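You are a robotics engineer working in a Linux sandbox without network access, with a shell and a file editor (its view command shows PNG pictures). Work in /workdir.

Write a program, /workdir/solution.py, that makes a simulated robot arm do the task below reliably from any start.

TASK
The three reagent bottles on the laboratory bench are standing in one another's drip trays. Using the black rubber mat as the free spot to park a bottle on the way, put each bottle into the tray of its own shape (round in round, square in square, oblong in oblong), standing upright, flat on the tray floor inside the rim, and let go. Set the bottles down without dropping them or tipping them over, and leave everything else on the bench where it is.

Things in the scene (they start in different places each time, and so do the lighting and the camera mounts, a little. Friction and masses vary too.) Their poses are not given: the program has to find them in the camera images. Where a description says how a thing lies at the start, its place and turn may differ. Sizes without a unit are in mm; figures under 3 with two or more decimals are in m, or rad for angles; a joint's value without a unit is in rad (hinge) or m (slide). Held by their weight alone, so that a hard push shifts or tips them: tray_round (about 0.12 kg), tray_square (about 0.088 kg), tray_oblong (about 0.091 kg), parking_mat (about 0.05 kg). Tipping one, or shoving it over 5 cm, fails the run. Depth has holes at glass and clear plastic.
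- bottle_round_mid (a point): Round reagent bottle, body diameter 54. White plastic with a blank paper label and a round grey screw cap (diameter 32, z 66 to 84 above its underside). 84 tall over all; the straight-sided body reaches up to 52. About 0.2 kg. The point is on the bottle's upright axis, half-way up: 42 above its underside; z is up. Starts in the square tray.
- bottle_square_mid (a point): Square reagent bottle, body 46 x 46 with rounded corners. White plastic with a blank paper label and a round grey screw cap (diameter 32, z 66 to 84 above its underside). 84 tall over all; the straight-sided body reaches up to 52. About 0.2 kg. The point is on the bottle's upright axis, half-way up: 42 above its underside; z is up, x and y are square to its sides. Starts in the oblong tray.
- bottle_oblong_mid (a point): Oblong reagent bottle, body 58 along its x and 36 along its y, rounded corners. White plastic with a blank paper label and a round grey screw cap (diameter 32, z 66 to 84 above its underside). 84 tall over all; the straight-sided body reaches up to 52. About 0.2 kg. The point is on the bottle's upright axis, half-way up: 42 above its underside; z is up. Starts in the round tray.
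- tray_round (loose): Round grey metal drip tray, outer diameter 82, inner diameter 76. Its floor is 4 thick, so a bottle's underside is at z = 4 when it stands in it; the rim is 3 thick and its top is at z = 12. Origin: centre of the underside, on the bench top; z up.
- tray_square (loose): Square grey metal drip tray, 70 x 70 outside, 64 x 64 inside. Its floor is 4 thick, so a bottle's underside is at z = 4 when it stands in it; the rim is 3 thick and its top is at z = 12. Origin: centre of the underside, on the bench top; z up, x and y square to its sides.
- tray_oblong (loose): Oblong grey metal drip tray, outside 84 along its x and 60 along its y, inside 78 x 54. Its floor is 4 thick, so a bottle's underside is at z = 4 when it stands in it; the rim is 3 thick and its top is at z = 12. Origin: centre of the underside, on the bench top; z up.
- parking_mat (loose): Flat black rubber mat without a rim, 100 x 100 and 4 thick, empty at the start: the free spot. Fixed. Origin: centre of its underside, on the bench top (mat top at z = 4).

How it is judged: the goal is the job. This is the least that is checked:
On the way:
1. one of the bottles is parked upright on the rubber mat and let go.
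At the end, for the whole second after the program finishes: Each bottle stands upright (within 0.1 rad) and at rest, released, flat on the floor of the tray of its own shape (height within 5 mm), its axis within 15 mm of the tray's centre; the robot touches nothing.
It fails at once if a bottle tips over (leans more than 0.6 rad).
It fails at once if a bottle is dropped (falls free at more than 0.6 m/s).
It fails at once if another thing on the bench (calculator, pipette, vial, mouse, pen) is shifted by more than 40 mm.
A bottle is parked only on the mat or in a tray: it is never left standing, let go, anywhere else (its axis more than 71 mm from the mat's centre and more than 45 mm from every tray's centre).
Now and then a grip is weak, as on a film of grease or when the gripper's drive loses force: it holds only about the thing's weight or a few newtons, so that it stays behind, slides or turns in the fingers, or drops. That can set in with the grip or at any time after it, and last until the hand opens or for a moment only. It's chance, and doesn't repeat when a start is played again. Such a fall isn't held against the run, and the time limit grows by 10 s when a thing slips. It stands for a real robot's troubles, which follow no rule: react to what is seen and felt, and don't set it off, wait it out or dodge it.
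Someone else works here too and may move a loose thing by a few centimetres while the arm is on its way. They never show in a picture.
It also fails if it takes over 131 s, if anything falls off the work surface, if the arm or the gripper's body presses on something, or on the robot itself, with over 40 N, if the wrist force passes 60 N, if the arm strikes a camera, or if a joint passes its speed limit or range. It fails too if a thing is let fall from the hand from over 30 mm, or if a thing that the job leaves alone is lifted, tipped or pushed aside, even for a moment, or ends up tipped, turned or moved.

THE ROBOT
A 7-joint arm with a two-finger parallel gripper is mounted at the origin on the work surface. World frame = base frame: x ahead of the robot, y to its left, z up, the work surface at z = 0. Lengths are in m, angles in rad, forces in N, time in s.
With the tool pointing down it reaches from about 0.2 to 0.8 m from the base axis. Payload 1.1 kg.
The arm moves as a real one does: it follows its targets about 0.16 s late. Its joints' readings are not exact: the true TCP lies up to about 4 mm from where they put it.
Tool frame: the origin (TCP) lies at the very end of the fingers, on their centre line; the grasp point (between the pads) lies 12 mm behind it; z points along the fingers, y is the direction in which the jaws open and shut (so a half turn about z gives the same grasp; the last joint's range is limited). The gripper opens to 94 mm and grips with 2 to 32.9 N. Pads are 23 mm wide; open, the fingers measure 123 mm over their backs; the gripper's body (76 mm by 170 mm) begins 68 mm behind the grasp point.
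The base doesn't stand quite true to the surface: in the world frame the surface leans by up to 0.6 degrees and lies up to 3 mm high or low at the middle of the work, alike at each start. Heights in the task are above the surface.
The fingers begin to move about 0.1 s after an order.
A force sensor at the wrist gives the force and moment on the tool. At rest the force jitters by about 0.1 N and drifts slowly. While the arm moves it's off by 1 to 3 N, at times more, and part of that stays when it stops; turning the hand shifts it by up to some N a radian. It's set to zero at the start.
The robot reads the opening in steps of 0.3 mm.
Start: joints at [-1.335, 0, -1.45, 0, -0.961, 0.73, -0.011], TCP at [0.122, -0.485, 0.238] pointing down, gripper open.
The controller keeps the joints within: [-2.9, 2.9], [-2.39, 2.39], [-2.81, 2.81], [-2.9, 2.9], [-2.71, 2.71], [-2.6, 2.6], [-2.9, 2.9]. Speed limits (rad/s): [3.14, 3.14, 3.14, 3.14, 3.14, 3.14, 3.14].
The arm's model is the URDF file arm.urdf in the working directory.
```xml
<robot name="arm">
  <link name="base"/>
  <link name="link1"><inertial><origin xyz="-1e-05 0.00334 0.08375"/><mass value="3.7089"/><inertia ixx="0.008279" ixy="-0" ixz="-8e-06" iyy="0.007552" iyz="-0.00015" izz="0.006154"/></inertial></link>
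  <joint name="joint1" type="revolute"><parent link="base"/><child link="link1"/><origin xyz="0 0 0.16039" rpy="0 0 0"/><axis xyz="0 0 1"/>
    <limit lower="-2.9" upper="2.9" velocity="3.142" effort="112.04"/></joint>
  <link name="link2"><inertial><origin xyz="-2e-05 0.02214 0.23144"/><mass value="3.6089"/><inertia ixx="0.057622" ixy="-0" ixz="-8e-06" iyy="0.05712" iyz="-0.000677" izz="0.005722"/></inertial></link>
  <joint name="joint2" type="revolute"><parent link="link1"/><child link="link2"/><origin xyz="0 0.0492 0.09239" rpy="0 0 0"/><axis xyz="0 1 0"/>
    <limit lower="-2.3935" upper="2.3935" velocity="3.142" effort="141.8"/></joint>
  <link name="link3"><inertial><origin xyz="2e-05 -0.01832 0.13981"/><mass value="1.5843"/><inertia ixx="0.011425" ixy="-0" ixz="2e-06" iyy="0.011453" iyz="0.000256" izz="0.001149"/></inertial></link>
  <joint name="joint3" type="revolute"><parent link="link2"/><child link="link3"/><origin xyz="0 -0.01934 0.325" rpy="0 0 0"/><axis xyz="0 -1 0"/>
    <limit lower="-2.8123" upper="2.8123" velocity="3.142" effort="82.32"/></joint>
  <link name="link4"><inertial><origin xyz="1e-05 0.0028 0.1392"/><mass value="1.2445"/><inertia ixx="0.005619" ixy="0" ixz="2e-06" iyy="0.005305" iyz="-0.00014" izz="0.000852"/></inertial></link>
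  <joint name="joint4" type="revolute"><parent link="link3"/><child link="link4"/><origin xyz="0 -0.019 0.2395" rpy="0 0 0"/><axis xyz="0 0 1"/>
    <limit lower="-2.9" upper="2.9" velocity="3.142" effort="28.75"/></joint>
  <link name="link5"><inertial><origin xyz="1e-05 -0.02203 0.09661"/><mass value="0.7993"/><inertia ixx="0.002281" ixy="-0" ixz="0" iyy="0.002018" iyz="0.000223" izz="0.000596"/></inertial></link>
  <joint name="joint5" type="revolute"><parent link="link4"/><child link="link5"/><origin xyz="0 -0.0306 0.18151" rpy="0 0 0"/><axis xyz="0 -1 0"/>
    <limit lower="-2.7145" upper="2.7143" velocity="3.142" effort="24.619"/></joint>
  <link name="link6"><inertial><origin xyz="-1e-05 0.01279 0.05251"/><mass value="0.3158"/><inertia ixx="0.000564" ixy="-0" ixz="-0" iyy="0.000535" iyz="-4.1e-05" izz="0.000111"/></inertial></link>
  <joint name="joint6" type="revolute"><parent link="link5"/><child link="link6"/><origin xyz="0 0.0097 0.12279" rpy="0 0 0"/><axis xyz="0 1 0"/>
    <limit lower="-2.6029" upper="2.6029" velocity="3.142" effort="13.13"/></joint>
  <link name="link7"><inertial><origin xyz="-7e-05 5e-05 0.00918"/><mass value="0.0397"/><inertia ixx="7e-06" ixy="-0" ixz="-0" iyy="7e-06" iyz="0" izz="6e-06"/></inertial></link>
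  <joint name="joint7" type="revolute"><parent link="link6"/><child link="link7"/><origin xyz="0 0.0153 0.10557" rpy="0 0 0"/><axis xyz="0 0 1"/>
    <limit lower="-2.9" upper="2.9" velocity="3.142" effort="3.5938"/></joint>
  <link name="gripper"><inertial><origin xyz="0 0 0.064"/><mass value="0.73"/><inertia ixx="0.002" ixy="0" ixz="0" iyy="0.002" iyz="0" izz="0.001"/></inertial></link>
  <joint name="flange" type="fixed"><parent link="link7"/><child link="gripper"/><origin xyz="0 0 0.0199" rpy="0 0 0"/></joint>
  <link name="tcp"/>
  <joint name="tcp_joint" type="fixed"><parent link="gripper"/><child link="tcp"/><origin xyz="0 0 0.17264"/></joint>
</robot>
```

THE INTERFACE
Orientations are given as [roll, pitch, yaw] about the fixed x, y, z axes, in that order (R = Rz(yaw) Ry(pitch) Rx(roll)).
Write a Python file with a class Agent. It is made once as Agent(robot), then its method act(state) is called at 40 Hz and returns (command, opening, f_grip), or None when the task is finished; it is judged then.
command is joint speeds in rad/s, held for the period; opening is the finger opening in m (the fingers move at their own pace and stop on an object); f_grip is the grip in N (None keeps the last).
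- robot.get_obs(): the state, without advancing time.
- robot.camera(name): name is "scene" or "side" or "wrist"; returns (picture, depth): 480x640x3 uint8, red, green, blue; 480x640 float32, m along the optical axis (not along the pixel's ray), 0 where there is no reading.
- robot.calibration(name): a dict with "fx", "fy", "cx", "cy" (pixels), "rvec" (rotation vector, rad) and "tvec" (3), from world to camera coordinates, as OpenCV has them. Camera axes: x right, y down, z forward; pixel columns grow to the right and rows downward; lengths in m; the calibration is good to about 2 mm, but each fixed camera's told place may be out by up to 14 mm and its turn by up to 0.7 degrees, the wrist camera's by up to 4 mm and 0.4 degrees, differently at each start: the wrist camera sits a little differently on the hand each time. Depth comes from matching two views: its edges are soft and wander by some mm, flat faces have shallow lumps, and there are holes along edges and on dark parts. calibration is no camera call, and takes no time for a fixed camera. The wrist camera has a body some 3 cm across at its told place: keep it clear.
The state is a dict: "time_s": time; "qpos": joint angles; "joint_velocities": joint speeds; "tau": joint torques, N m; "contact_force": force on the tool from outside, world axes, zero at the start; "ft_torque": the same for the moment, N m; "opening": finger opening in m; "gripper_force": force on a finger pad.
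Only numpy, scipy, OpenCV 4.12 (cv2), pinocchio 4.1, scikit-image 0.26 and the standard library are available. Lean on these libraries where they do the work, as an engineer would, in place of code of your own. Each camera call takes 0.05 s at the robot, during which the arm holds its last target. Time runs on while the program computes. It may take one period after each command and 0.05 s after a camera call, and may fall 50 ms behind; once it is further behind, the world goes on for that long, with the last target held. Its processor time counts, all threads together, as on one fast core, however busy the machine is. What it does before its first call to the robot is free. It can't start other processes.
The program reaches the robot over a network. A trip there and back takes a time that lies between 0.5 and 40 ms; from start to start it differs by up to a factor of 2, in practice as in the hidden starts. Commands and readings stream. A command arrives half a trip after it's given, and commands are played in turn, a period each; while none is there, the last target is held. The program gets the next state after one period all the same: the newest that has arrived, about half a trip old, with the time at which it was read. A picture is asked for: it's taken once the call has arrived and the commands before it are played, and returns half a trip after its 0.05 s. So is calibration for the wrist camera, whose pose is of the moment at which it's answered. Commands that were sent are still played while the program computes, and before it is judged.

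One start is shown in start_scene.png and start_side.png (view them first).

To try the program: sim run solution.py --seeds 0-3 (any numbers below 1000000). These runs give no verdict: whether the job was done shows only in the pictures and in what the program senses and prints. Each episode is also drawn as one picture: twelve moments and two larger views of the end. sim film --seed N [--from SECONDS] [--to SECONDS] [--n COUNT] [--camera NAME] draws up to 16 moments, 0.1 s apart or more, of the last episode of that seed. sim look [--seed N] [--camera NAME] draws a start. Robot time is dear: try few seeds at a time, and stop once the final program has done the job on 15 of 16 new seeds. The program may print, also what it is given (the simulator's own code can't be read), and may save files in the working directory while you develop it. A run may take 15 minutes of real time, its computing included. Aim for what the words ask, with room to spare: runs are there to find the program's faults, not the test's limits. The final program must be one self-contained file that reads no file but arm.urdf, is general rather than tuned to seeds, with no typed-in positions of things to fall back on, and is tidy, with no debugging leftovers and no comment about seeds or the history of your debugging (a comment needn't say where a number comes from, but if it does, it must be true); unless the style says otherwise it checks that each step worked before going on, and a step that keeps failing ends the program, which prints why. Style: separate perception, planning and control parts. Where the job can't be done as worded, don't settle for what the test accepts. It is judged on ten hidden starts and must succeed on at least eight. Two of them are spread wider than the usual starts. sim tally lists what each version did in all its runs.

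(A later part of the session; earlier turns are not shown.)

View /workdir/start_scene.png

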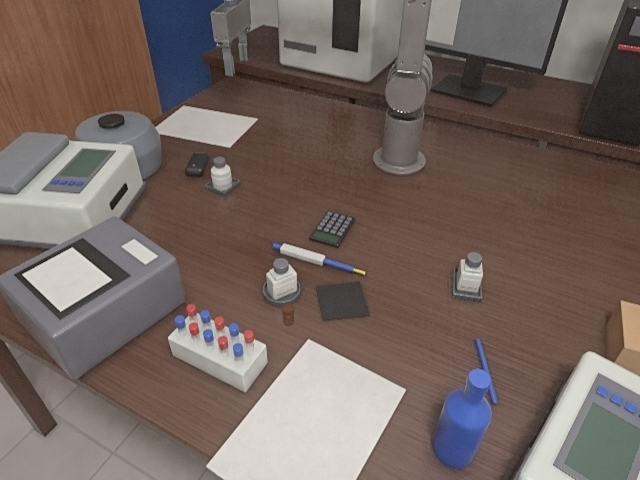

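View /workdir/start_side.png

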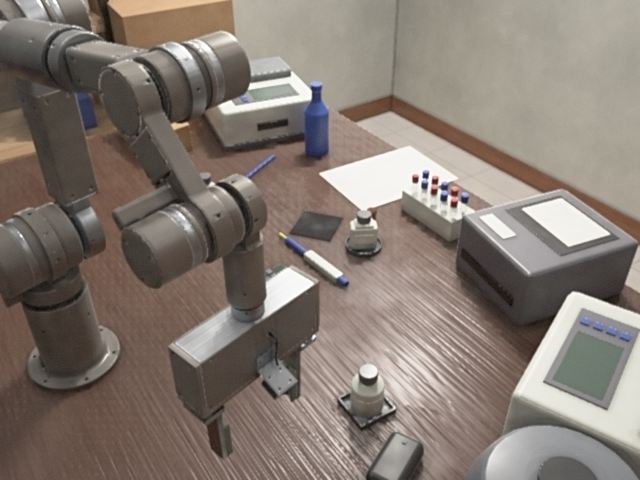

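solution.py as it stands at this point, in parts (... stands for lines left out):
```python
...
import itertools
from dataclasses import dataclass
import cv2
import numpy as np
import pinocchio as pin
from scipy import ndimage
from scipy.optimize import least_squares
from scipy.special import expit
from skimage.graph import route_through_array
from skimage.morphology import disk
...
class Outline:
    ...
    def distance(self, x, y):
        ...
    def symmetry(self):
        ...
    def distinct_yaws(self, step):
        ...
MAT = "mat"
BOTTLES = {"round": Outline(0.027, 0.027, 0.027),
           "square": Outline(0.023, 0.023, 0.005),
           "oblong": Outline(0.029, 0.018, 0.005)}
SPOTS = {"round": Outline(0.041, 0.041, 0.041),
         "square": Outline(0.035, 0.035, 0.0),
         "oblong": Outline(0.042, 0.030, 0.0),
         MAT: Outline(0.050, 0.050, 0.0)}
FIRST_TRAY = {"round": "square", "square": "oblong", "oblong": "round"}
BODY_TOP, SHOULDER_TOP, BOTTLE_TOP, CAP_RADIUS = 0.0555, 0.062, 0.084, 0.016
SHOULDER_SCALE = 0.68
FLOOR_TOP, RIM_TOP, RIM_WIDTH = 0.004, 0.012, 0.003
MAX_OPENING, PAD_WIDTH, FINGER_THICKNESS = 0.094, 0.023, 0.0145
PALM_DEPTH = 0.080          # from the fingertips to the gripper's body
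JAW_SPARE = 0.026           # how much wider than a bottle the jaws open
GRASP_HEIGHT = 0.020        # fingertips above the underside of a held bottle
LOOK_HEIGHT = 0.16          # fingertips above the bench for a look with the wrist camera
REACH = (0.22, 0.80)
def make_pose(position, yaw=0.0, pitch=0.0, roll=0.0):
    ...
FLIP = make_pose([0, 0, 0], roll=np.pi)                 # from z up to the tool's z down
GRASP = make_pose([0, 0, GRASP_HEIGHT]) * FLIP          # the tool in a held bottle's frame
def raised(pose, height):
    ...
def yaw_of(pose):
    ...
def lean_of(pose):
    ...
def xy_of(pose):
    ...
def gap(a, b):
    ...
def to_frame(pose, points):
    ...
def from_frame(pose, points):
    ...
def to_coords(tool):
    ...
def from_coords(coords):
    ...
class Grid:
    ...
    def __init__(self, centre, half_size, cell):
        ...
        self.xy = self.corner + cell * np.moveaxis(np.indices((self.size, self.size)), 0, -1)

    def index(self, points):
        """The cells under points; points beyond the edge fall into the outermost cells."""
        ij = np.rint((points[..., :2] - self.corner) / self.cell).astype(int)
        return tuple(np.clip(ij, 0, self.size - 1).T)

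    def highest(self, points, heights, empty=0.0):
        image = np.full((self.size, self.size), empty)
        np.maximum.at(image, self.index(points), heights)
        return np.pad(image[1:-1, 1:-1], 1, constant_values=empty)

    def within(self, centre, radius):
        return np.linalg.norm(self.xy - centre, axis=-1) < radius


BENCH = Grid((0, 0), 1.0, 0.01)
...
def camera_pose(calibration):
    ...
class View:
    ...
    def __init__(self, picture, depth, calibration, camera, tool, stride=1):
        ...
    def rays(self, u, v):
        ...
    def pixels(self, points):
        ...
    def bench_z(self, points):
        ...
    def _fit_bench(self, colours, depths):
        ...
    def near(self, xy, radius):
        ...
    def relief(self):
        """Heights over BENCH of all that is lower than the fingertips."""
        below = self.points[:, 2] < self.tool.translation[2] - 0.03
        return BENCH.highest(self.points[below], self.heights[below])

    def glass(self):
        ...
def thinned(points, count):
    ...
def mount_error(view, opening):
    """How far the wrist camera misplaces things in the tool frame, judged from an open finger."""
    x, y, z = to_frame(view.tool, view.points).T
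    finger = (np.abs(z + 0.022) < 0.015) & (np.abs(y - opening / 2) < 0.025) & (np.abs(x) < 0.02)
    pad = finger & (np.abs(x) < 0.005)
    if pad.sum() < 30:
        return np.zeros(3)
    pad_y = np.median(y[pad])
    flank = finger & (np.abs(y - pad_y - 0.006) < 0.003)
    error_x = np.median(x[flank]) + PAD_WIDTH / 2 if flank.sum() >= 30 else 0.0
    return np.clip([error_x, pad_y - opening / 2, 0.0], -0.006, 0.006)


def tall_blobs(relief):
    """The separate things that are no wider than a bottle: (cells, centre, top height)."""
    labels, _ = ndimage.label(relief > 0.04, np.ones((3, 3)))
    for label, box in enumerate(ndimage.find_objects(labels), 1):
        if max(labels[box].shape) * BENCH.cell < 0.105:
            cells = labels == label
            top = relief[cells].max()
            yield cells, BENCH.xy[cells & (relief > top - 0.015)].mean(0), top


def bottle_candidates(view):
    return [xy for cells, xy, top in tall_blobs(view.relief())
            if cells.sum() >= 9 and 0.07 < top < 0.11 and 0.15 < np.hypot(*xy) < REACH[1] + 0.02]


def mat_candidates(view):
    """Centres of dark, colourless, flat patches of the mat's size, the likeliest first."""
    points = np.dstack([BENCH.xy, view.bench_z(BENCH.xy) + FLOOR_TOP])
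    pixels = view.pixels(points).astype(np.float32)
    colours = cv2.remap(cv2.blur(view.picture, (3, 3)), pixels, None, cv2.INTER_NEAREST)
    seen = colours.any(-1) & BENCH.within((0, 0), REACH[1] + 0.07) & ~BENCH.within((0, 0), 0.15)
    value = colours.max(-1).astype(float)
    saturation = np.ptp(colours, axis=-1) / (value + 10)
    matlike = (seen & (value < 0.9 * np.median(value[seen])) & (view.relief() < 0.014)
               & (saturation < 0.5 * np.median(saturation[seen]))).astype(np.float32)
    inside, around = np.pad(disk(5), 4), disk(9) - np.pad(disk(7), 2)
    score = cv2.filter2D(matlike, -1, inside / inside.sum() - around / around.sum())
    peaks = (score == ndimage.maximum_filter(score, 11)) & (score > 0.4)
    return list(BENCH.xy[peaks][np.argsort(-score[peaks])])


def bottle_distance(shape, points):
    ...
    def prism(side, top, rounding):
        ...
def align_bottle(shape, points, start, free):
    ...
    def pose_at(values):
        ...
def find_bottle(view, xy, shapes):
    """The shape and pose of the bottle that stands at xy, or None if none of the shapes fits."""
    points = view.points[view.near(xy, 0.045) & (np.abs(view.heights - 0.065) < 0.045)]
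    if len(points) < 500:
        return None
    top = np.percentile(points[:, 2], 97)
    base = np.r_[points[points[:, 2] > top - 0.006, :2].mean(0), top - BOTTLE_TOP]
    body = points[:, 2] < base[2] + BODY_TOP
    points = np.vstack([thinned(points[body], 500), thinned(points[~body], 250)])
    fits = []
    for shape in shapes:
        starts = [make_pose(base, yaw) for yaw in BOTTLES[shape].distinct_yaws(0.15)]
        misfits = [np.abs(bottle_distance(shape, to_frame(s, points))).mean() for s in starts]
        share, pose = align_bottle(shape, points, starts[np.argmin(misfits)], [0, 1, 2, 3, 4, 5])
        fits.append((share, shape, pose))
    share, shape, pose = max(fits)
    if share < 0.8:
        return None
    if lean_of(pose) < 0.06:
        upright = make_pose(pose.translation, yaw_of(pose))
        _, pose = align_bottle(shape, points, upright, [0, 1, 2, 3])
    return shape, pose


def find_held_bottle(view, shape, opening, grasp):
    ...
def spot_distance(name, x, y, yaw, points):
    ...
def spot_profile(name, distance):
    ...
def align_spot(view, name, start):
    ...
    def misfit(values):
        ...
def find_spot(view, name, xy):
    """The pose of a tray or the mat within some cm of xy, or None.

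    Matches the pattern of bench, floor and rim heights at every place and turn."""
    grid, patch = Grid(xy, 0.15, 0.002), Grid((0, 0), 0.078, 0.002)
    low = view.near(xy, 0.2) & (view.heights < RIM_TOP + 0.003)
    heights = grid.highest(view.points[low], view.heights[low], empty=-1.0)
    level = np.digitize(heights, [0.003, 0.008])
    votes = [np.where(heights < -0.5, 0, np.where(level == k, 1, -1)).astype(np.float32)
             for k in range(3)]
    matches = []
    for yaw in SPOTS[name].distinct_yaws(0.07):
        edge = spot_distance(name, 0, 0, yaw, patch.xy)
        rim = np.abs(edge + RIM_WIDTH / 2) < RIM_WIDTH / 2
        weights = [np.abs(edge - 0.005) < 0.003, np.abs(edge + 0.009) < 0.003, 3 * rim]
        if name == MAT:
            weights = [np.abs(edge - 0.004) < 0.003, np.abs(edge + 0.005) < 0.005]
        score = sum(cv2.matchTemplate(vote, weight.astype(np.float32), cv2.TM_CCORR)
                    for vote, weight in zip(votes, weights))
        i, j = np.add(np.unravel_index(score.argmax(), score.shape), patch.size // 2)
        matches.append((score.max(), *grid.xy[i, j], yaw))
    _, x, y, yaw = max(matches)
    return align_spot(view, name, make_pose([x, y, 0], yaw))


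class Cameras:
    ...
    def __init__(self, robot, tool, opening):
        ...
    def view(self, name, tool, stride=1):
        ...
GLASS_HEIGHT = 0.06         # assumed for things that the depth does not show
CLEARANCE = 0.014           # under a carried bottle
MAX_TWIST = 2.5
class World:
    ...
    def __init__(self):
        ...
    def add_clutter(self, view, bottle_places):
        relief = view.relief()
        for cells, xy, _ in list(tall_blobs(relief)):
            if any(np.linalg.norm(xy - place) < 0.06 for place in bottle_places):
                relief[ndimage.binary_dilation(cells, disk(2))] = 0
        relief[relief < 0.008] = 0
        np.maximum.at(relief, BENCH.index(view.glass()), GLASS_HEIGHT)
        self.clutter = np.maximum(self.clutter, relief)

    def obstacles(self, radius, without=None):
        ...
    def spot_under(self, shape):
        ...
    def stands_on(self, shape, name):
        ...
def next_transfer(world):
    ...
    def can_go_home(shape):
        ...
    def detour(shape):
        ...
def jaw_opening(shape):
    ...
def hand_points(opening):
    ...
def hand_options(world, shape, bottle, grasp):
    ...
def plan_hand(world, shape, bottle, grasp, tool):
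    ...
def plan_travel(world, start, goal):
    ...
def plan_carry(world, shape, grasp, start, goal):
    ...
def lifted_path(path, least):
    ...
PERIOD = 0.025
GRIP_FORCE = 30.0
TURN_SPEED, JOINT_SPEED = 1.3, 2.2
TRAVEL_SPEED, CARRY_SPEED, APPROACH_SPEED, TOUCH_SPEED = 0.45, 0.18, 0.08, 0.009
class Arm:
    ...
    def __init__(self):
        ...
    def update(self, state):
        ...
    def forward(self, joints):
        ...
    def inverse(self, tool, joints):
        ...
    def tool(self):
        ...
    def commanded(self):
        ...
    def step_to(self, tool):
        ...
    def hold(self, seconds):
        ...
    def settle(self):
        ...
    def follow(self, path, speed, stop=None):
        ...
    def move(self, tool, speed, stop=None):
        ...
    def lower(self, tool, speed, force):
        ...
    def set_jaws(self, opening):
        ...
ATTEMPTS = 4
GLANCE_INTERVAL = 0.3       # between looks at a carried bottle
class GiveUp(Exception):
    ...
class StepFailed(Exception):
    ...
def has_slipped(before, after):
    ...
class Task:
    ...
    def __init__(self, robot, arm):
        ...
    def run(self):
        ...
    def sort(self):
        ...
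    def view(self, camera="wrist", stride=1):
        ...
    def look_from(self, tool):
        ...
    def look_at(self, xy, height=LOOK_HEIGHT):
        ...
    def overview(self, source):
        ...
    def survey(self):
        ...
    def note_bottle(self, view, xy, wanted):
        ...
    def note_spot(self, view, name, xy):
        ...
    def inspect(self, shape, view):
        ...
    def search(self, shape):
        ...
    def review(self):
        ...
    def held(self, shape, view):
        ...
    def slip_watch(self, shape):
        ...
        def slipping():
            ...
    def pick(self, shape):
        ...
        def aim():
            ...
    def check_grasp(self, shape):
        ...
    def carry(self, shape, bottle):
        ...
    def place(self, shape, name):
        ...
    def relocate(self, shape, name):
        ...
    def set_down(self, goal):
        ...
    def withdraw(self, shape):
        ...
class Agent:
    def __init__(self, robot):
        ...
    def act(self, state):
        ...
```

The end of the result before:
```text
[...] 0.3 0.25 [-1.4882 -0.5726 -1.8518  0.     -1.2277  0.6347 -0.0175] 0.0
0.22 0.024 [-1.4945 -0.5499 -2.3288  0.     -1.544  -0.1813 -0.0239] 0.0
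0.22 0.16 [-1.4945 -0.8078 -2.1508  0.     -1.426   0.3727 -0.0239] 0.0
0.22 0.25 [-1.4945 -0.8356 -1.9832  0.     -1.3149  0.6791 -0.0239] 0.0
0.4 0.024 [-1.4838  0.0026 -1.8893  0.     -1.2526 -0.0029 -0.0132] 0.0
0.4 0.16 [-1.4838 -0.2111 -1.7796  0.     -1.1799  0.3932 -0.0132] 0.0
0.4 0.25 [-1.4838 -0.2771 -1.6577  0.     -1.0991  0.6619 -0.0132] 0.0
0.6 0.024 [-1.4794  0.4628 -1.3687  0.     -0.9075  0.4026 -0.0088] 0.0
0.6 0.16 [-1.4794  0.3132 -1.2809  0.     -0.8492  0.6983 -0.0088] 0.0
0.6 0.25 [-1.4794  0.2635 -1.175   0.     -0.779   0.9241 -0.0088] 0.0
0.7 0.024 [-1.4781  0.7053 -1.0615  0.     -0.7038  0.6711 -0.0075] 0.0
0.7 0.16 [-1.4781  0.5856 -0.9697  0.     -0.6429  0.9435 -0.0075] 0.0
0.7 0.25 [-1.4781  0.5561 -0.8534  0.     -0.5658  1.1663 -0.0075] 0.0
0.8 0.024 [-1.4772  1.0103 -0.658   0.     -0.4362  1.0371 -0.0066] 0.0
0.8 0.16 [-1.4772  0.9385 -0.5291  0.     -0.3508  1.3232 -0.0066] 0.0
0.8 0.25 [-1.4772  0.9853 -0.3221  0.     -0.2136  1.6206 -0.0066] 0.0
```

```bash
cd /workdir; cat > dev/t2.py <<'E'
import sys; sys.path.insert(0,'.')
from solution import *
import solution
import glob,pickle,time
np.set_printoptions(precision=4,suppress=True,linewidth=200)
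arm=Arm(); ims=[]
for f in sorted(glob.glob('data/start_*')):
    d=pickle.load(open(f,'rb')); T=arm.forward(d['st']['qpos'])
    im,de,c=d['wrist']; v=View(im,de,c,camera_pose(c),T); x,y,z=to_frame(T,v.points).T
    k=(abs(z+.022)<.015)&(abs(y-.05)<.025)&(abs(x)<.025)
    I=np.full((400,400,3),255,np.uint8); cv2.rectangle(I,(200-92,200-24),(200+92,200-24+116),(0,0,255)); I[(200+(y[k]-.05)*8000).astype(int),(200+x[k]*8000).astype(int)]=0
    h=cv2.applyColorMap(np.clip((de-.08)/.12*255,0,255).astype(np.uint8),cv2.COLORMAP_TURBO); h[de==0]=0
    ims.append(np.vstack([im[260:,:400,::-1],h[260:,:400],I]))
cv2.imwrite('pics/a.png',np.hstack(ims))
o=solution.align_bottle
def ab(shape,points,start,free):
    r=o(shape,points,start,free); d=abs(bottle_distance(shape,to_frame(r[1],points))); print('   ',shape,len(free),round(r[0],3),round(np.minimum(d,.005).mean()*1e3,2),round(np.sqrt((np.minimum(d,.006)**2).mean())*1e3,2),round(lean_of(r[1]),3),end=';'); return r
solution.align_bottle=ab
for f in sorted(glob.glob('data/w_*')):
    rec,log=pickle.load(open(f,'rb'))
    for tag,im,de,c,st in rec:
        if tag=='bottle':
            v=View(im,de,c,camera_pose(c),arm.forward(st['qpos']))
            for xy in bottle_candidates(v): find_bottle(v,xy,BOTTLES); print()
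E
OMP_NUM_THREADS=1 python3 dev/t2.py
```

View /workdir/pics/a.png

```text
    round 6 0.981 0.58 0.76 0.017;    square 6 0.857 1.15 1.5 0.022;    oblong 6 0.77 1.48 2.03 0.055;    round 4 0.981 0.6 0.78 0.0;
    round 6 0.797 1.2 1.64 0.014;    square 6 0.995 0.5 0.65 0.022;    oblong 6 0.887 0.94 1.4 0.057;    square 4 0.993 0.54 0.68 0.0;
    round 6 0.839 1.2 1.75 0.029;    square 6 0.862 1.05 1.84 0.037;    oblong 6 0.983 0.52 0.69 0.009;    oblong 4 0.984 0.52 0.7 0.0;
    round 6 0.826 1.19 1.66 0.045;    square 6 0.88 0.84 1.6 0.029;    oblong 6 0.981 0.44 0.66 0.011;    oblong 4 0.982 0.45 0.67 0.0;
    round 6 0.61 1.85 2.48 0.092;    square 6 0.778 1.34 2.0 0.033;    oblong 6 0.988 0.51 0.71 0.005;    oblong 4 0.986 0.51 0.71 0.0;
    round 6 0.979 0.59 0.79 0.01;    square 6 0.837 1.12 1.48 0.012;    oblong 6 0.722 1.48 2.03 0.04;    round 4 0.98 0.6 0.8 0.0;
    round 6 0.819 1.08 1.44 0.006;    square 6 0.993 0.53 0.67 0.012;    oblong 6 0.854 1.1 1.69 0.049;    square 4 0.993 0.53 0.68 0.0;
    round 6 0.764 1.22 1.62 0.018;    square 6 0.994 0.47 0.63 0.01;    oblong 6 0.859 1.09 1.7 0.051;    square 4 0.994 0.48 0.64 0.0;
```

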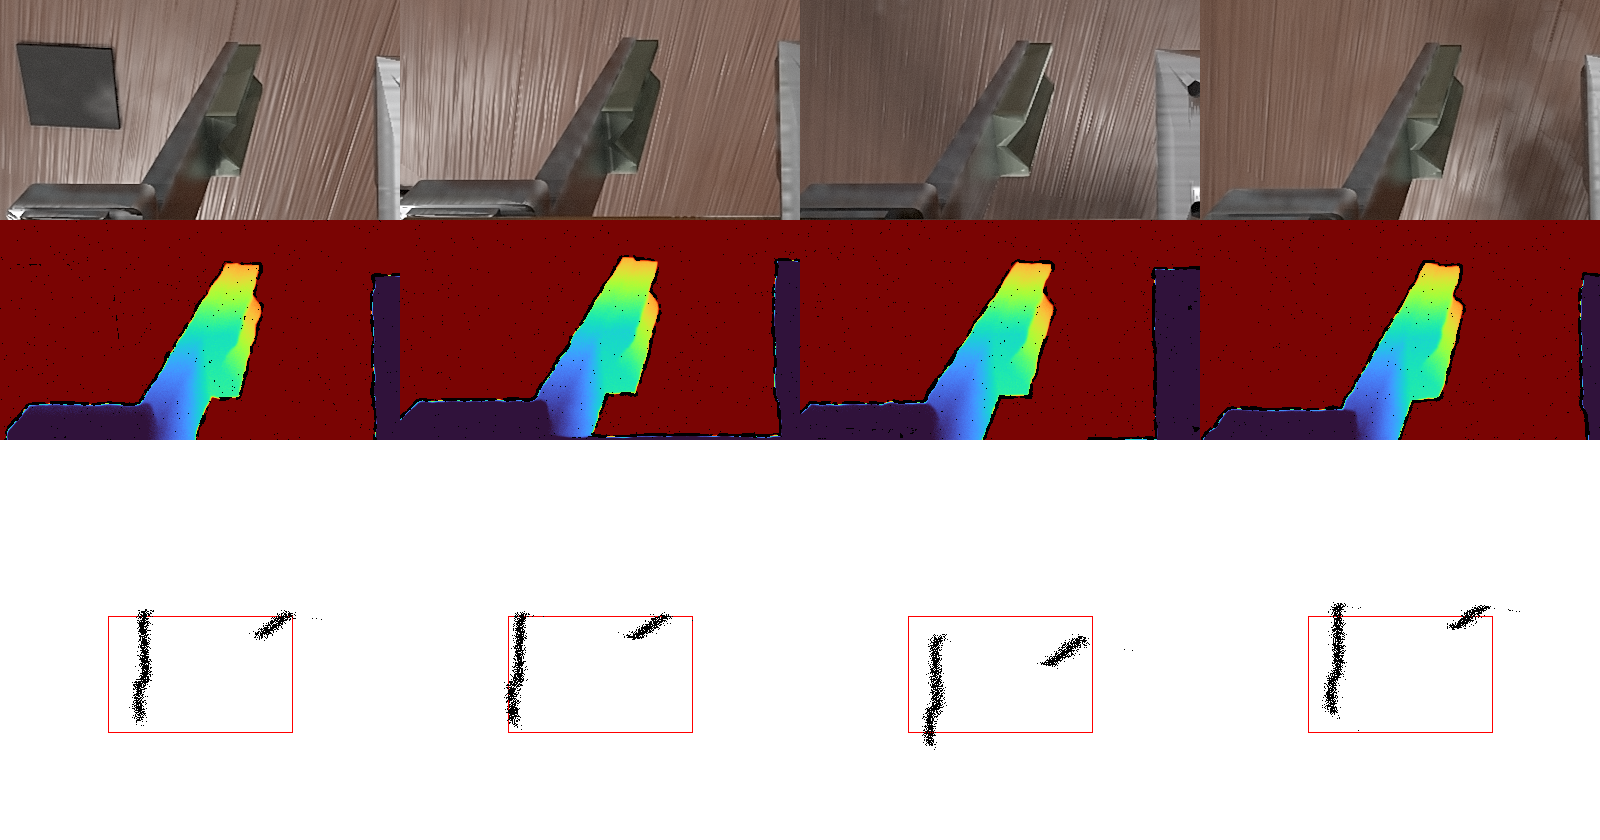

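```bash
cd /workdir; python3 - <<'E'
s=open('solution.py').read()
a=s.index('    finger = (np.abs(z + 0.022)'); b=s.index('def tall_blobs')
s=s[:a]+'''    finger = (np.abs(z + 0.022) < 0.015) & (np.abs(y - opening / 2) < 0.025) & (np.abs(x) < 0.02)
    if finger.sum() < 300:
        return np.zeros(3)
    near_flank, far_edge = np.percentile(x[finger], [45, 99])
    pad = np.percentile(y[finger], 2)
    return np.clip([(near_flank + far_edge) / 2, pad - opening / 2, 0.0], -0.005, 0.005)


'''+s[b:]
s=s.replace("if share < 0.8:","if share < 0.91:")
s=s.replace('''        """Heights over BENCH of all that is lower than the fingertips."""
        below = self.points[:, 2] < self.tool.translation[2] - 0.03
        return BENCH.highest(self.points[below], self.heights[below])''','''        """Heights over BENCH of all that is lower than the fingertips; -1 where nothing is seen."""
        below = self.points[:, 2] < self.tool.translation[2] - 0.03
        return BENCH.highest(self.points[below], self.heights[below])''')
s=s.replace('''    def highest(self, points, heights, empty=0.0):
        image = np.full((self.size, self.size), empty)
        np.maximum.at(image, self.index(points), heights)
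        return np.pad(image[1:-1, 1:-1], 1, constant_values=empty)''','''    def highest(self, points, heights):
        """The greatest height in each cell, -1 in cells without a point."""
        image = np.full((self.size, self.size), -1.0)
        np.maximum.at(image, self.index(points), heights)
        return np.pad(image[1:-1, 1:-1], 1, constant_values=-1.0)''').replace(", empty=-1.0)",")")
s=s.replace('''    seen = colours.any(-1) & BENCH.within((0, 0), REACH[1] + 0.07) & ~BENCH.within((0, 0), 0.15)
''','''    relief = view.relief()
    flat = ndimage.binary_fill_holes(np.abs(relief) < 0.014) & (relief < 0.014)
    flat &= BENCH.within((0, 0), REACH[1] + 0.07) & (BENCH.xy[..., 0] > 0)
    flat &= ~BENCH.within((0, 0), REACH[0] - 0.07)
''').replace('''    matlike = (seen & (value < 0.9 * np.median(value[seen])) & (view.relief() < 0.014)
               & (saturation < 0.5 * np.median(saturation[seen]))).astype(np.float32)''','''    matlike = (flat & (value < np.median(value[flat]))
               & (saturation < 0.5 * np.median(saturation[flat]))).astype(np.float32)''')
s=s.replace('''            if cells.sum() >= 9 and 0.07 < top < 0.11 and 0.15 < np.hypot(*xy) < REACH[1] + 0.02]''','''            if cells.sum() >= 9 and 0.07 < top < 0.11
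            and xy[0] > 0 and REACH[0] - 0.05 < np.hypot(*xy) < REACH[1] + 0.02]''')
open('solution.py','w').write(s)
E
cat > dev/wrap_tail.py <<'E'

# ---- development recorder ----
import pickle as _pk, time as _tm, traceback as _tb
np.set_printoptions(precision=4,suppress=True,linewidth=200)
_REC=[]; _LOG=[]; _A=[None]
def _S(p): return None if p is None else f"{(p.translation*1e3).round(1)} yaw {yaw_of(p):.3f} lean {lean_of(p):.3f}"
def _t(): return f"{_A[0].arm.state['time_s']:6.2f}"
_v=Cameras.view
def _view(self,name,tool,stride=1):
    v=_v(self,name,tool,stride); _REC.append((_A[0].arm.state,name,stride,v.picture if stride==1 else None,v.depth,self.calibrations[name],v.camera.homogeneous,tool.homogeneous)); return v
Cameras.view=_view
def _wrap(n):
    f=getattr(Task,n)
    def g(self,*a,**k):
        print(_t(),n,*[x for x in a if isinstance(x,str)])
        r=yield from f(self,*a,**k)
        return r
    setattr(Task,n,g)
for _n in ('pick','place','relocate','search','review'): _wrap(_n)
_i=Task.inspect
def _insp(self,shape,*a):
    r=yield from _i(self,shape,*a)
    w=self.world; n=w.spot_under(shape); b=w.bottles[shape]
    print(_t(),'   seen',shape,(b.translation*1e3).round(0),'on',n,_S(w.spots[n].inverse()*b) if n else _S(b)); return r
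Task.inspect=_insp
_c=Task.check_grasp
def _cg(self,shape):
    r=_c(self,shape); print(_t(),'   grasp',_S(self.grasp*FLIP),round(self.arm.state['opening'],4),round(self.arm.state['gripper_force'],1)); return r
Task.check_grasp=_cg
_Agent=Agent
class Agent(_Agent):
    def act(self,state):
        _A[0]=self
        try: r=super().act(state)
        except Exception: print(_tb.format_exc()); r=None
        if not _LOG: self.name=f'/workdir/data/r_{_tm.time_ns()}'; print(self.name); self.f=open(self.name+'.log','wb')
        _LOG.append(0); _pk.dump((state,self.arm.target.copy(),self.arm.opening),self.f); self.f.flush()
        while _REC:
            x=_REC.pop(0)
            with open(self.name+'.img','ab') as f: _pk.dump(x,f,protocol=5)
        return r
E
cat > dev/go.sh <<'E'
#!/bin/bash
cd /workdir; cat solution.py dev/wrap_tail.py > dev/rec.py; sim run dev/rec.py --seeds $1 | tee -a dev/all.txt
E
chmod +x dev/go.sh; df -h /workdir | tail -1; OMP_NUM_THREADS=1 python3 dev/t1.py | head -14; dev/go.sh 2-3
```

```text
/dev/vda        252G  1.8G   80G   3% /
scene [-0.0018  0.0136 -0.0116] [array([0.4557, 0.4071]), array([0.5013, 0.218 ]), array([ 0.5907, -0.176 ])] MAT [array([ 0.36, -0.25])] 0.06312990188598633
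side [0.0055 0.008  0.0049] [array([0.4717, 0.3883]), array([ 0.6088, -0.17  ])] MAT [array([ 0.38, -0.26])] 0.04842352867126465
[ 0.0021 -0.0004  0.    ]
scene [ 0.0016 -0.0006 -0.0063] [array([0.3529, 0.3741]), array([0.6506, 0.2369]), array([ 0.7046, -0.0838])] MAT [array([ 0.54, -0.37]), array([ 0.41, -0.08])] 0.05060911178588867
side [-0.0022 -0.0097 -0.0093] [array([0.6621, 0.2479]), array([ 0.71 , -0.085])] MAT [array([ 0.54, -0.37])] 0.045439720153808594
[-0.0009 -0.0001  0.    ]
scene [-0.0002  0.0082 -0.013 ] [array([0.3662, 0.2562]), array([ 0.5179, -0.1136]), array([ 0.5492, -0.2817])] MAT [array([0.66, 0.21])] 0.05093050003051758
side [-0.0095  0.0012 -0.0072] [array([ 0.5238, -0.1115]), array([ 0.5453, -0.2833])] MAT [array([0.66, 0.2 ])] 0.04531288146972656
[0.0013 0.0028 0.    ]
scene [-0.0089  0.0114  0.0127] [array([ 0.49 , -0.195]), array([0.5507, 0.284 ]), array([0.6219, 0.1831])] MAT [array([ 0.67, -0.02])] 0.049407005310058594
side [-0.014   0.0081  0.0004] [array([ 0.504 , -0.1893]), array([0.552, 0.267]), array([0.6286, 0.1843])] MAT [array([ 0.67, -0.03]), array([ 0.67, -0.02]), array([ 0.68, -0.02])] 0.04533672332763672
[ 0.0014 -0.0012  0.    ]
scene 0.025 [ 0.5513  1.3195 -0.5344]
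[array([0.3529, 0.3741]), array([0.6506, 0.2369]), array([ 0.7046, -0.0838])] MAT [array([ 0.54, -0.37]), array([ 0.41, -0.08])]
seed 2: stopped at 37.24 s: the program stopped with an error, or used up its computing time (37.24 s, 1.1 s of it while the program computed)
  peaks (forces smoothed over 0.04 s; joint_speed as a share of its limit): {'wrist_N': 9.51, 'joint_speed': 0.31}; upsets: ['parking_mat was moved 19 mm at 1.2 s']
  printed:
    Traceback (most recent call last):
      File "/workdir/dev/rec.py", line 974, in act
        with open(self.name+'.img','ab') as f: _pk.dump(x,f,protocol=5)
                                               ~~~~~~~~^^^^^^^^^^^^^^^^
    OSError: [Errno 27] File too large
    /workdir/data/r_1799188367788819741
      6.64 pick round
      8.90    seen round [ 598. -181.    5.] on square [ 1.7 -2.2 -0.2] yaw -0.293 lean 0.000
     12.02    grasp [-0.7  0.  21. ] yaw 0.000 lean 0.021 0.0533 30.0
     12.02 place round mat
     15.32    grasp [-0.8  0.  21. ] yaw 0.000 lean 0.016 0.0533 30.0
     19.65    seen round [ 388. -272.    5.] on mat [-0.  -0.2 -0.1] yaw 0.613 lean 0.000
     19.65 pick square
     21.96    seen square [512. 211.   6.] on oblong [-0.4 -0.1 -0.3] yaw -1.611 lean 0.000
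     25.10    grasp [-0.3  0.  20.7] yaw 0.000 lean 0.012 0.0459 30.0
     25.10 place square square
     30.49    grasp [-0.2  0.  20.7] yaw 0.000 lean 0.011 0.0459 30.0
     34.73    seen square [ 598. -184.    5.] on square [ 0.1 -1.5 -0.2] yaw 0.009 lean 0.000
     34.73 pick oblong
     37.19    seen oblong [468. 400.   7.] on round [1.  0.6 0.1] yaw -0.517 lean 0.000
seed 3: stopped at 38.22 s: the program stopped with an error, or used up its computing time (38.22 s, 1.2 s of it while the program computed)
  peaks (forces smoothed over 0.04 s; joint_speed as a share of its limit): {'wrist_N': 16.95, 'joint_speed': 0.27}; upsets: ['parking_mat was moved 25 mm at 1.1 s']
  printed:
    Traceback (most recent call last):
      File "/workdir/dev/rec.py", line 974, in act
        with open(self.name+'.img','ab') as f: _pk.dump(x,f,protocol=5)
                                               ~~~~~~~~^^^^^^^^^^^^^^^^
    OSError: [Errno 27] File too large
    /workdir/data/r_1799188367775386572
      7.02 pick round
      9.41    seen round [703. -80.   7.] on square [-1.6  0.5 -0.2] yaw -2.602 lean 0.000
     12.48    grasp [-0.8  0.  20.5] yaw 0.000 lean 0.020 0.0533 30.0
     12.48 place round mat
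     13.39    grasp [-5.8 -0.  57.3] yaw 0.000 lean 0.008 0.0316 10.7
    At 13.4 s the round bottle slipped in the fingers.
    At 15.2 s the round bottle has to be gripped anew.
     16.94    seen round [702. -81.   7.] on square [-2.3  1.2 -0. ] yaw -0.108 lean 0.000
     16.94 pick round
     18.01    seen round [702. -81.   7.] on square [-2.6  1.1 -0. ] yaw -1.852 lean 0.000
     21.13    grasp [-0.6  0.  20.7] yaw 0.000 lean 0.011 0.0533 30.0
     21.13 place round mat
     25.06    grasp [-0.7  0.  20.6] yaw 0.000 lean 0.009 0.0533 30.0
     29.36    seen round [ 525. -344.    7.] on mat [-1.  -0.7  0. ] yaw -0.465 lean 0.000
     29.36 pick square
     31.84    seen square [651. 242.   8.] on oblong [ 0.4 -0.4 -0.2] yaw 0.039 lean 0.000
     34.97    grasp [-0.8  0.  20.7] yaw 0.000 lean 0.015 0.0459 30.0
     34.97 place square square
seed 2 drawn, picture: /workdir/pics/film_8_2.png
seed 3 drawn, picture: /workdir/pics/film_8_3.png
2 run
```

```bash
cd /workdir; python3 - <<'E'
s=open('dev/wrap_tail.py').read()
s=s.replace("with open(self.name+'.img','ab') as f","with open(self.name+f\"_{x[0]['time_s']:06.2f}_{len(_REC)}.img\",'wb') as f")
open('dev/wrap_tail.py','w').write(s)
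E
cat > dev/log.py <<'E'
import sys; sys.path.insert(0,'.')
from solution import *
import pickle,glob
np.set_printoptions(precision=1,suppress=True,linewidth=200)
def load(f):
    f=open(f,'rb'); o=[]
    try:
        while 1: o.append(pickle.load(f))
    except Exception: return o
if __name__=='__main__':
    arm=Arm(); L=load(glob.glob(f'data/r_*{sys.argv[1]}.log')[0]); a,b=map(float,sys.argv[2:4])
    for st,q,op in [l for l in L if a<=l[0]['time_s']<=b][::int(sys.argv[4])]:
        print(f"{st['time_s']:.3f}",arm.forward(q).translation*1e3,arm.forward(st['qpos']).translation*1e3,st['contact_force'],f"{st['opening']*1e3:.1f} {st['gripper_force']:.1f} v1 {st['joint_velocities'][0]:.2f}")
E
python3 dev/log.py 6572 11.2 15.8 2; python3 dev/log.py 9741 27 28 1; sim film --seed 3 --from 12.4 --to 15.6 --n 12 --camera wrist
```

```text
11.208 [702.6 -80.   61.8] [703.1 -80.   75.9] [-1.3  0.1 -0.1] 79.9 0.0 v1 0.00
11.258 [702.6 -80.   57.9] [703.2 -80.   72.1] [-1.7  0.  -0.6] 79.9 0.0 v1 0.00
11.308 [702.6 -80.   54. ] [703.2 -80.   68.2] [-1.5  0.  -0.7] 79.9 0.0 v1 -0.00
11.358 [702.6 -80.   50.1] [703.3 -80.   64.4] [-1.8  0.2 -0. ] 79.9 0.0 v1 -0.00
11.408 [702.6 -80.   46.2] [703.3 -80.   60.5] [-1.6  0.2 -0.3] 79.9 0.0 v1 -0.00
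11.458 [702.6 -80.   42.3] [703.3 -80.   56.6] [-2.  -0.2 -0.5] 79.9 0.0 v1 -0.00
11.508 [702.6 -80.   38.4] [703.3 -80.   52.7] [-1.6  0.2 -0.4] 79.9 0.0 v1 0.00
11.558 [702.6 -80.   34.5] [703.3 -80.   48.8] [-1.8  0.  -0.3] 79.9 0.0 v1 -0.00
11.608 [702.6 -80.   30.8] [703.3 -80.   44.9] [-1.5  0.2 -0.4] 79.9 0.0 v1 -0.00
11.658 [702.6 -80.   28.1] [703.3 -80.   41. ] [-1.5 -0.3 -0.1] 79.9 0.0 v1 -0.00
11.708 [702.6 -80.   26.9] [703.3 -80.   37.2] [-1.9  0.4  0. ] 79.9 0.0 v1 0.00
11.758 [702.6 -80.   26.7] [703.2 -80.   33.5] [-1.6 -0.1 -0.7] 79.9 0.0 v1 0.00
11.808 [702.6 -80.   26.7] [703.  -80.   30.5] [-2.1  0.1 -1.2] 79.9 0.0 v1 0.00
11.858 [702.6 -80.   26.7] [702.8 -80.   28.6] [-1.5 -0.  -1. ] 79.9 0.0 v1 0.00
11.908 [702.6 -80.   26.7] [702.8 -80.   27.7] [-1.3 -0.  -0.8] 79.9 0.0 v1 -0.00
11.958 [702.6 -80.   26.7] [703.  -80.2  27.5] [-1.4  0.3 -0.7] 79.9 0.0 v1 -0.00
12.008 [702.6 -80.   26.7] [703.1 -80.4  27.5] [-1.5 -0.1 -0.5] 79.9 0.0 v1 -0.00
12.058 [702.6 -80.   26.7] [703.2 -80.4  27.5] [-1.6  0.  -0.2] 79.9 0.0 v1 -0.00
12.108 [702.6 -80.   26.7] [703.2 -80.4  27.5] [-1.5  0.1 -0.2] 79.9 0.0 v1 -0.00
12.158 [702.6 -80.   26.7] [703.3 -80.4  27.5] [-1.6 -0.1 -0.6] 78.7 0.0 v1 0.00
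12.208 [702.6 -80.   26.7] [703.3 -80.4  27.5] [-1.8  0.3 -0.3] 71.8 0.0 v1 -0.00
12.258 [702.6 -80.   26.7] [703.3 -80.4  27.5] [-1.3  0.1 -0.3] 62.9 0.0 v1 -0.00
12.308 [702.6 -80.   26.7] [703.3 -80.4  27.5] [-1.4  0.5 -0.3] 53.6 31.1 v1 0.00
12.358 [702.6 -80.   26.7] [703.3 -80.4  27.5] [-1.3  0.3 -0.3] 53.3 30.0 v1 -0.00
12.408 [702.6 -80.   26.7] [703.3 -80.4  27.5] [-1.4  0.  -0.4] 53.3 30.0 v1 -0.00
12.458 [702.6 -80.   26.7] [703.3 -80.4  27.5] [-1.6  0.1 -0.4] 53.3 30.0 v1 -0.00
12.558 [702.6 -80.   26.9] [703.3 -80.4  27.5] [-1.7  0.  -0.3] 53.6 12.4 v1 0.00
12.608 [702.6 -80.   28.1] [703.3 -80.4  27.5] [-1.7  0.3 -0.5] 53.9 11.1 v1 0.00
12.658 [702.6 -80.   30.8] [703.3 -80.4  27.5] [-1.6  0.2 -0.6] 53.9 11.0 v1 -0.00
12.708 [702.6 -80.   34.6] [703.3 -80.4  27.5] [-1.7  0.1 -0.6] 53.9 11.0 v1 0.00
12.758 [702.6 -80.   38.5] [703.3 -80.4  27.5] [-1.6  0.2 -0.5] 53.9 11.0 v1 -0.00
12.867 [702.6 -80.   42.5] [700.2 -80.1  28. ] [-2.  0. -1.] 53.3 11.3 v1 -0.00
12.917 [702.6 -80.   46.5] [699.4 -80.   29.5] [-0.8  0.  -1.9] 53.3 11.0 v1 -0.00
12.967 [702.6 -80.   50.4] [698.8 -79.9  31.7] [-1.  -0.3 -2.1] 53.3 11.0 v1 -0.00
13.017 [702.6 -80.   54.4] [698.  -79.8  34.8] [-1.2 -0.  -1.5] 53.3 11.0 v1 -0.00
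13.067 [702.6 -80.   58.3] [697.5 -79.7  38.6] [-2.1  0.  -2. ] 53.3 11.0 v1 0.00
13.167 [702.6 -80.   58.3] [699.6 -80.   49. ] [-2.   0.4 -1.1] 53.0 11.0 v1 0.00
13.217 [702.6 -80.   58.3] [701.1 -80.2  53.7] [-2.  -0.2 -0.8] 52.4 10.9 v1 0.00
13.267 [702.6 -80.   58.3] [703.  -80.2  58.2] [-4.5  1.7 20.8] 45.6 16.4 v1 -0.00
13.317 [702.6 -80.   58.3] [705.9 -80.6  63.8] [-3.   3.   5.2] 31.9 10.1 v1 -0.00
13.367 [702.6 -80.   58.3] [706.3 -80.8  64.5] [-1.1  0.1  0.2] 31.6 10.2 v1 -0.00
13.517 [702.7 -80.   58.4] [706.3 -80.9  64.4] [-1.6 -0.4 -0.4] 31.6 11.0 v1 0.00
13.567 [703.2 -80.1  59.4] [706.3 -80.9  64.4] [-1.7 -0.  -0.5] 31.6 11.0 v1 0.00
13.617 [704.3 -80.3  61.4] [706.2 -80.9  64.4] [-1.3 -0.3 -0.7] 31.6 11.0 v1 -0.00
13.667 [705.7 -80.6  64. ] [705.7 -80.8  64.4] [-0.7  0.  -0.3] 31.6 11.0 v1 0.00
13.717 [706.8 -80.9  66.1] [704.4 -80.6  64.3] [-1.5 -0.4  0.8] 31.6 11.1 v1 0.00
13.767 [707.2 -81.   67. ] [703.7 -80.6  64.2] [-2.  -0.9  0.8] 31.6 10.9 v1 -0.00
13.817 [707.3 -81.   67.2] [703.6 -80.5  64.4] [-1.7 -0.6 -1.2] 31.6 10.7 v1 0.00
13.867 [707.3 -81.   67.2] [704.1 -80.6  65. ] [-2.2 -0.1 -1.6] 31.6 10.9 v1 0.00
13.917 [707.3 -81.   67.2] [705.1 -80.7  65.7] [-1.8  0.1 -1.4] 31.6 11.0 v1 -0.00
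13.967 [707.3 -81.   67.2] [706.  -80.8  66.3] [-1.8 -0.  -1.4] 31.6 11.0 v1 -0.00
14.017 [707.3 -81.   67.2] [706.5 -80.9  66.8] [-1.8  0.1 -1.2] 31.6 11.0 v1 0.00
14.067 [707.3 -81.   67.2] [706.8 -80.9  67.1] [-2.2  0.3 -1.4] 31.6 11.0 v1 0.00
14.117 [707.3 -81.   67.1] [707.1 -81.   67.3] [-2.   0.4 -1.4] 31.6 11.0 v1 -0.00
14.167 [707.3 -81.   67. ] [707.2 -81.   67.5] [-2.1  0.3 -1.4] 31.6 11.0 v1 -0.00
14.217 [707.3 -81.   66.6] [707.4 -81.   67.7] [-2.2  0.4 -1.3] 31.6 11.0 v1 -0.00
14.267 [707.3 -81.   66.2] [707.5 -81.   67.8] [-2.3  0.4 -1.4] 31.6 11.0 v1 0.00
14.317 [707.3 -81.   65.7] [707.6 -81.   67.7] [-2.3 -0.  -0.5] 31.6 11.0 v1 0.00
14.367 [707.3 -81.   65.3] [707.6 -81.   67.7] [-2.2  0.2  0.2] 31.6 11.0 v1 0.00
14.417 [707.3 -81.   64.8] [707.7 -81.   67.7] [-2.   0.   0.7] 31.6 11.0 v1 0.00
14.467 [707.3 -81.   64.4] [707.7 -81.   67.5] [-1.7  0.1  0.6] 31.6 11.0 v1 0.00
14.517 [707.3 -81.   63.9] [707.7 -81.   67.2] [-2.3  0.1  0.5] 31.6 11.0 v1 0.00
14.567 [707.3 -81.   63.5] [707.9 -81.   66.8] [-2.1  0.7  0.3] 31.6 11.0 v1 0.00
14.617 [707.3 -81.   63. ] [708.2 -81.1  66.4] [-2.   0.6  0.4] 31.6 11.0 v1 0.00
14.667 [707.3 -81.   62.6] [708.5 -81.1  66. ] [-2.1  0.9  0.3] 31.6 11.0 v1 -0.00
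14.717 [707.3 -81.   62.2] [708.7 -81.1  65.7] [-2.5  1.   0.5] 31.6 11.0 v1 0.00
14.767 [707.3 -81.   61.7] [708.9 -81.2  65.3] [-2.6  0.6  0.3] 31.6 11.0 v1 0.00
14.817 [707.3 -81.   61.3] [709.2 -81.2  65. ] [-2.4  0.5  0.4] 31.6 11.0 v1 0.00
14.867 [707.3 -81.   60.8] [709.4 -81.2  64.6] [-2.4  0.4  0.5] 31.6 11.0 v1 -0.00
14.917 [707.3 -81.   60.4] [709.6 -81.2  64.4] [-2.4  0.5  1.2] 31.6 11.2 v1 -0.00
14.967 [707.3 -81.   60.4] [709.7 -81.2  64.2] [-2.7  1.2  2.8] 31.6 11.3 v1 -0.00
15.017 [707.3 -81.   60.4] [709.9 -81.3  64.1] [-3.1  0.8  3.8] 31.6 11.3 v1 -0.00
15.067 [707.3 -81.   60.4] [710.1 -81.3  64.1] [-3.   0.8  4.3] 31.6 11.1 v1 0.00
15.117 [707.3 -81.   60.4] [710.2 -81.3  64.1] [-2.9  0.9  4.8] 31.6 11.1 v1 0.00
15.167 [707.3 -81.   60.4] [710.3 -81.3  64.1] [-2.9  1.3  5.2] 31.6 11.0 v1 0.00
15.217 [707.3 -81.   60.4] [710.3 -81.3  64.1] [-3.   1.1  5.2] 31.6 11.0 v1 -0.00
15.267 [707.3 -81.   60.4] [710.3 -81.3  64.1] [-3.   1.2  5.2] 31.6 11.0 v1 0.00
15.317 [707.3 -81.   60.4] [710.5 -81.4  64. ] [-2.1 -1.3  2.5] 33.1 1.4 v1 -0.01
15.367 [707.3 -81.   60.4] [710.6 -81.3  63.6] [-1.5  0.3 -0. ] 39.9 0.0 v1 -0.01
15.417 [707.3 -81.   60.4] [710.4 -81.3  63. ] [-1.6  0.3 -0.4] 48.9 0.0 v1 0.00
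15.467 [707.3 -81.   60.4] [710.3 -81.4  62.7] [-1.6 -0.1 -0.6] 58.7 0.0 v1 0.00
15.517 [707.3 -81.   60.4] [710.3 -81.4  62.5] [-1.5 -0.4 -0.4] 68.8 0.0 v1 0.00
15.567 [707.3 -81.   60.4] [710.  -81.3  62.2] [-1.3 -0.5 -0.4] 76.0 0.0 v1 0.00
15.617 [707.3 -81.   60.4] [709.3 -81.2  61.7] [-1.5  0.2 -0.1] 78.7 0.0 v1 -0.00
15.667 [707.3 -81.   60.4] [708.8 -81.2  61.3] [-1.1  0.2  0.1] 79.6 0.0 v1 0.00
15.717 [707.3 -81.   60.4] [708.6 -81.1  61.1] [-1.2 -0.2 -0.3] 79.9 0.0 v1 -0.00
15.767 [707.3 -81.   60.4] [708.4 -81.1  60.9] [-1.   0.1 -0.2] 79.9 0.0 v1 0.00
27.042 [581.4 208.6  51.4] [561.5 210.8  60.4] [-1.6  2.2 -2.1] 45.9 30.0 v1 -0.10
27.067 [585.8 208.   51.1] [565.2 210.7  59.1] [-1.1  2.8 -2.5] 45.9 30.0 v1 -0.08
27.092 [590.2 207.4  50.8] [568.2 210.5  57.8] [-1.5  2.3 -2.6] 45.9 30.0 v1 -0.07
27.117 [594.5 206.5  50.4] [570.7 210.2  56.7] [-2.4  2.2 -2.7] 45.9 30.0 v1 -0.07
27.142 [598.8 205.6  50.1] [573.2 209.9  55.8] [-2.5  2.2 -2.8] 45.9 30.0 v1 -0.08
27.167 [603.  204.1  50. ] [576.1 209.6  55. ] [-2.4  1.8 -2.1] 45.9 30.0 v1 -0.09
27.192 [607.2 202.6  49.9] [579.4 209.3  54.4] [-2.3  1.7 -2.9] 45.9 30.0 v1 -0.10
27.217 [611.1 200.6  49.8] [583.1 208.9  53.9] [-2.   2.3 -3. ] 45.9 30.0 v1 -0.11
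27.242 [615.  198.5  49.7] [587.  208.5  53.4] [-2.2  2.2 -3.4] 45.9 30.0 v1 -0.12
27.267 [618.4 195.8  49.6] [591.2 207.9  53.1] [-2.1  2.7 -2.5] 45.9 30.0 v1 -0.13
27.342 [621.9 193.   49.5] [603.6 204.8  52.3] [-1.9  2.2 -2.2] 45.9 30.0 v1 -0.15
27.367 [624.8 189.6  49.4] [607.3 203.6  52. ] [-1.7  2.8 -2. ] 45.9 30.0 v1 -0.13
27.392 [627.6 186.2  49.3] [610.2 202.4  51.7] [-1.6  2.3 -2.3] 45.9 30.0 v1 -0.13
27.417 [629.8 182.4  49.2] [612.7 201.   51.5] [-2.5  2.4 -2.2] 45.9 30.0 v1 -0.13
27.442 [631.8 178.5  49.1] [614.9 199.4  51.3] [-2.6  2.3 -2.4] 45.9 30.0 v1 -0.15
27.467 [633.4 174.3  49. ] [617.2 197.5  51.1] [-2.4  2.2 -2.4] 45.9 30.0 v1 -0.17
27.492 [634.8 170.1  49. ] [619.7 195.3  51. ] [-1.5  2.7 -2.5] 45.9 30.0 v1 -0.19
27.517 [635.7 165.8  48.9] [622.4 192.7  50.9] [-1.7  3.  -2.3] 45.9 30.0 v1 -0.21
27.542 [636.5 161.5  48.9] [625.  189.8  50.8] [-1.8  2.6 -2.1] 45.9 30.0 v1 -0.23
27.567 [637.  157.1  48.9] [627.5 186.6  50.7] [-1.4  2.  -2.7] 45.9 30.0 v1 -0.24
27.650 [637.3 152.6  48.9] [633.6 174.   50.2] [-2.   1.1 -2.1] 45.9 30.0 v1 -0.24
27.675 [637.4 148.2  48.9] [634.6 170.5  50.1] [-1.1  0.8 -2.2] 45.9 30.0 v1 -0.20
27.700 [637.2 143.8  48.9] [635.4 167.5  50. ] [-1.8  1.7 -2. ] 45.9 30.0 v1 -0.18
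27.725 [637.  139.3  48.9] [636.  164.8  49.9] [-2.2  2.4 -1.8] 45.9 30.0 v1 -0.17
27.750 [636.6 134.9  48.9] [636.8 162.1  50. ] [-1.8  3.  -1.9] 45.9 30.0 v1 -0.18
27.775 [636.1 130.5  48.9] [637.5 159.1  50. ] [-2.   2.2 -2. ] 45.9 30.0 v1 -0.19
27.800 [635.4 126.1  48.9] [638.3 156.   50. ] [-1.6  2.  -2.3] 45.9 30.0 v1 -0.21
27.825 [634.7 121.8  48.9] [639.3 152.6  49.9] [-3.1  1.9 -2. ] 45.9 30.0 v1 -0.22
27.850 [633.8 117.4  48.8] [640.6 149.   49.8] [-1.7  2.1 -2.1] 45.9 30.0 v1 -0.23
27.875 [632.9 113.   48.8] [641.2 145.2  49.5] [-1.3  2.  -1.8] 45.9 30.0 v1 -0.24
27.950 [632.  108.7  48.8] [639.1 131.9  48.6] [-1.6  2.  -2.2] 45.9 30.0 v1 -0.24
27.975 [631.  104.4  48.8] [638.  127.6  48.5] [-1.8  1.3 -2.1] 45.9 30.0 v1 -0.21
28.000 [630.  100.   48.8] [637.1 124.   48.4] [-1.6  1.6 -2.6] 45.9 30.0 v1 -0.18
picture: /workdir/pics/part_0_3.png
```

View /workdir/pics/part_0_3.png

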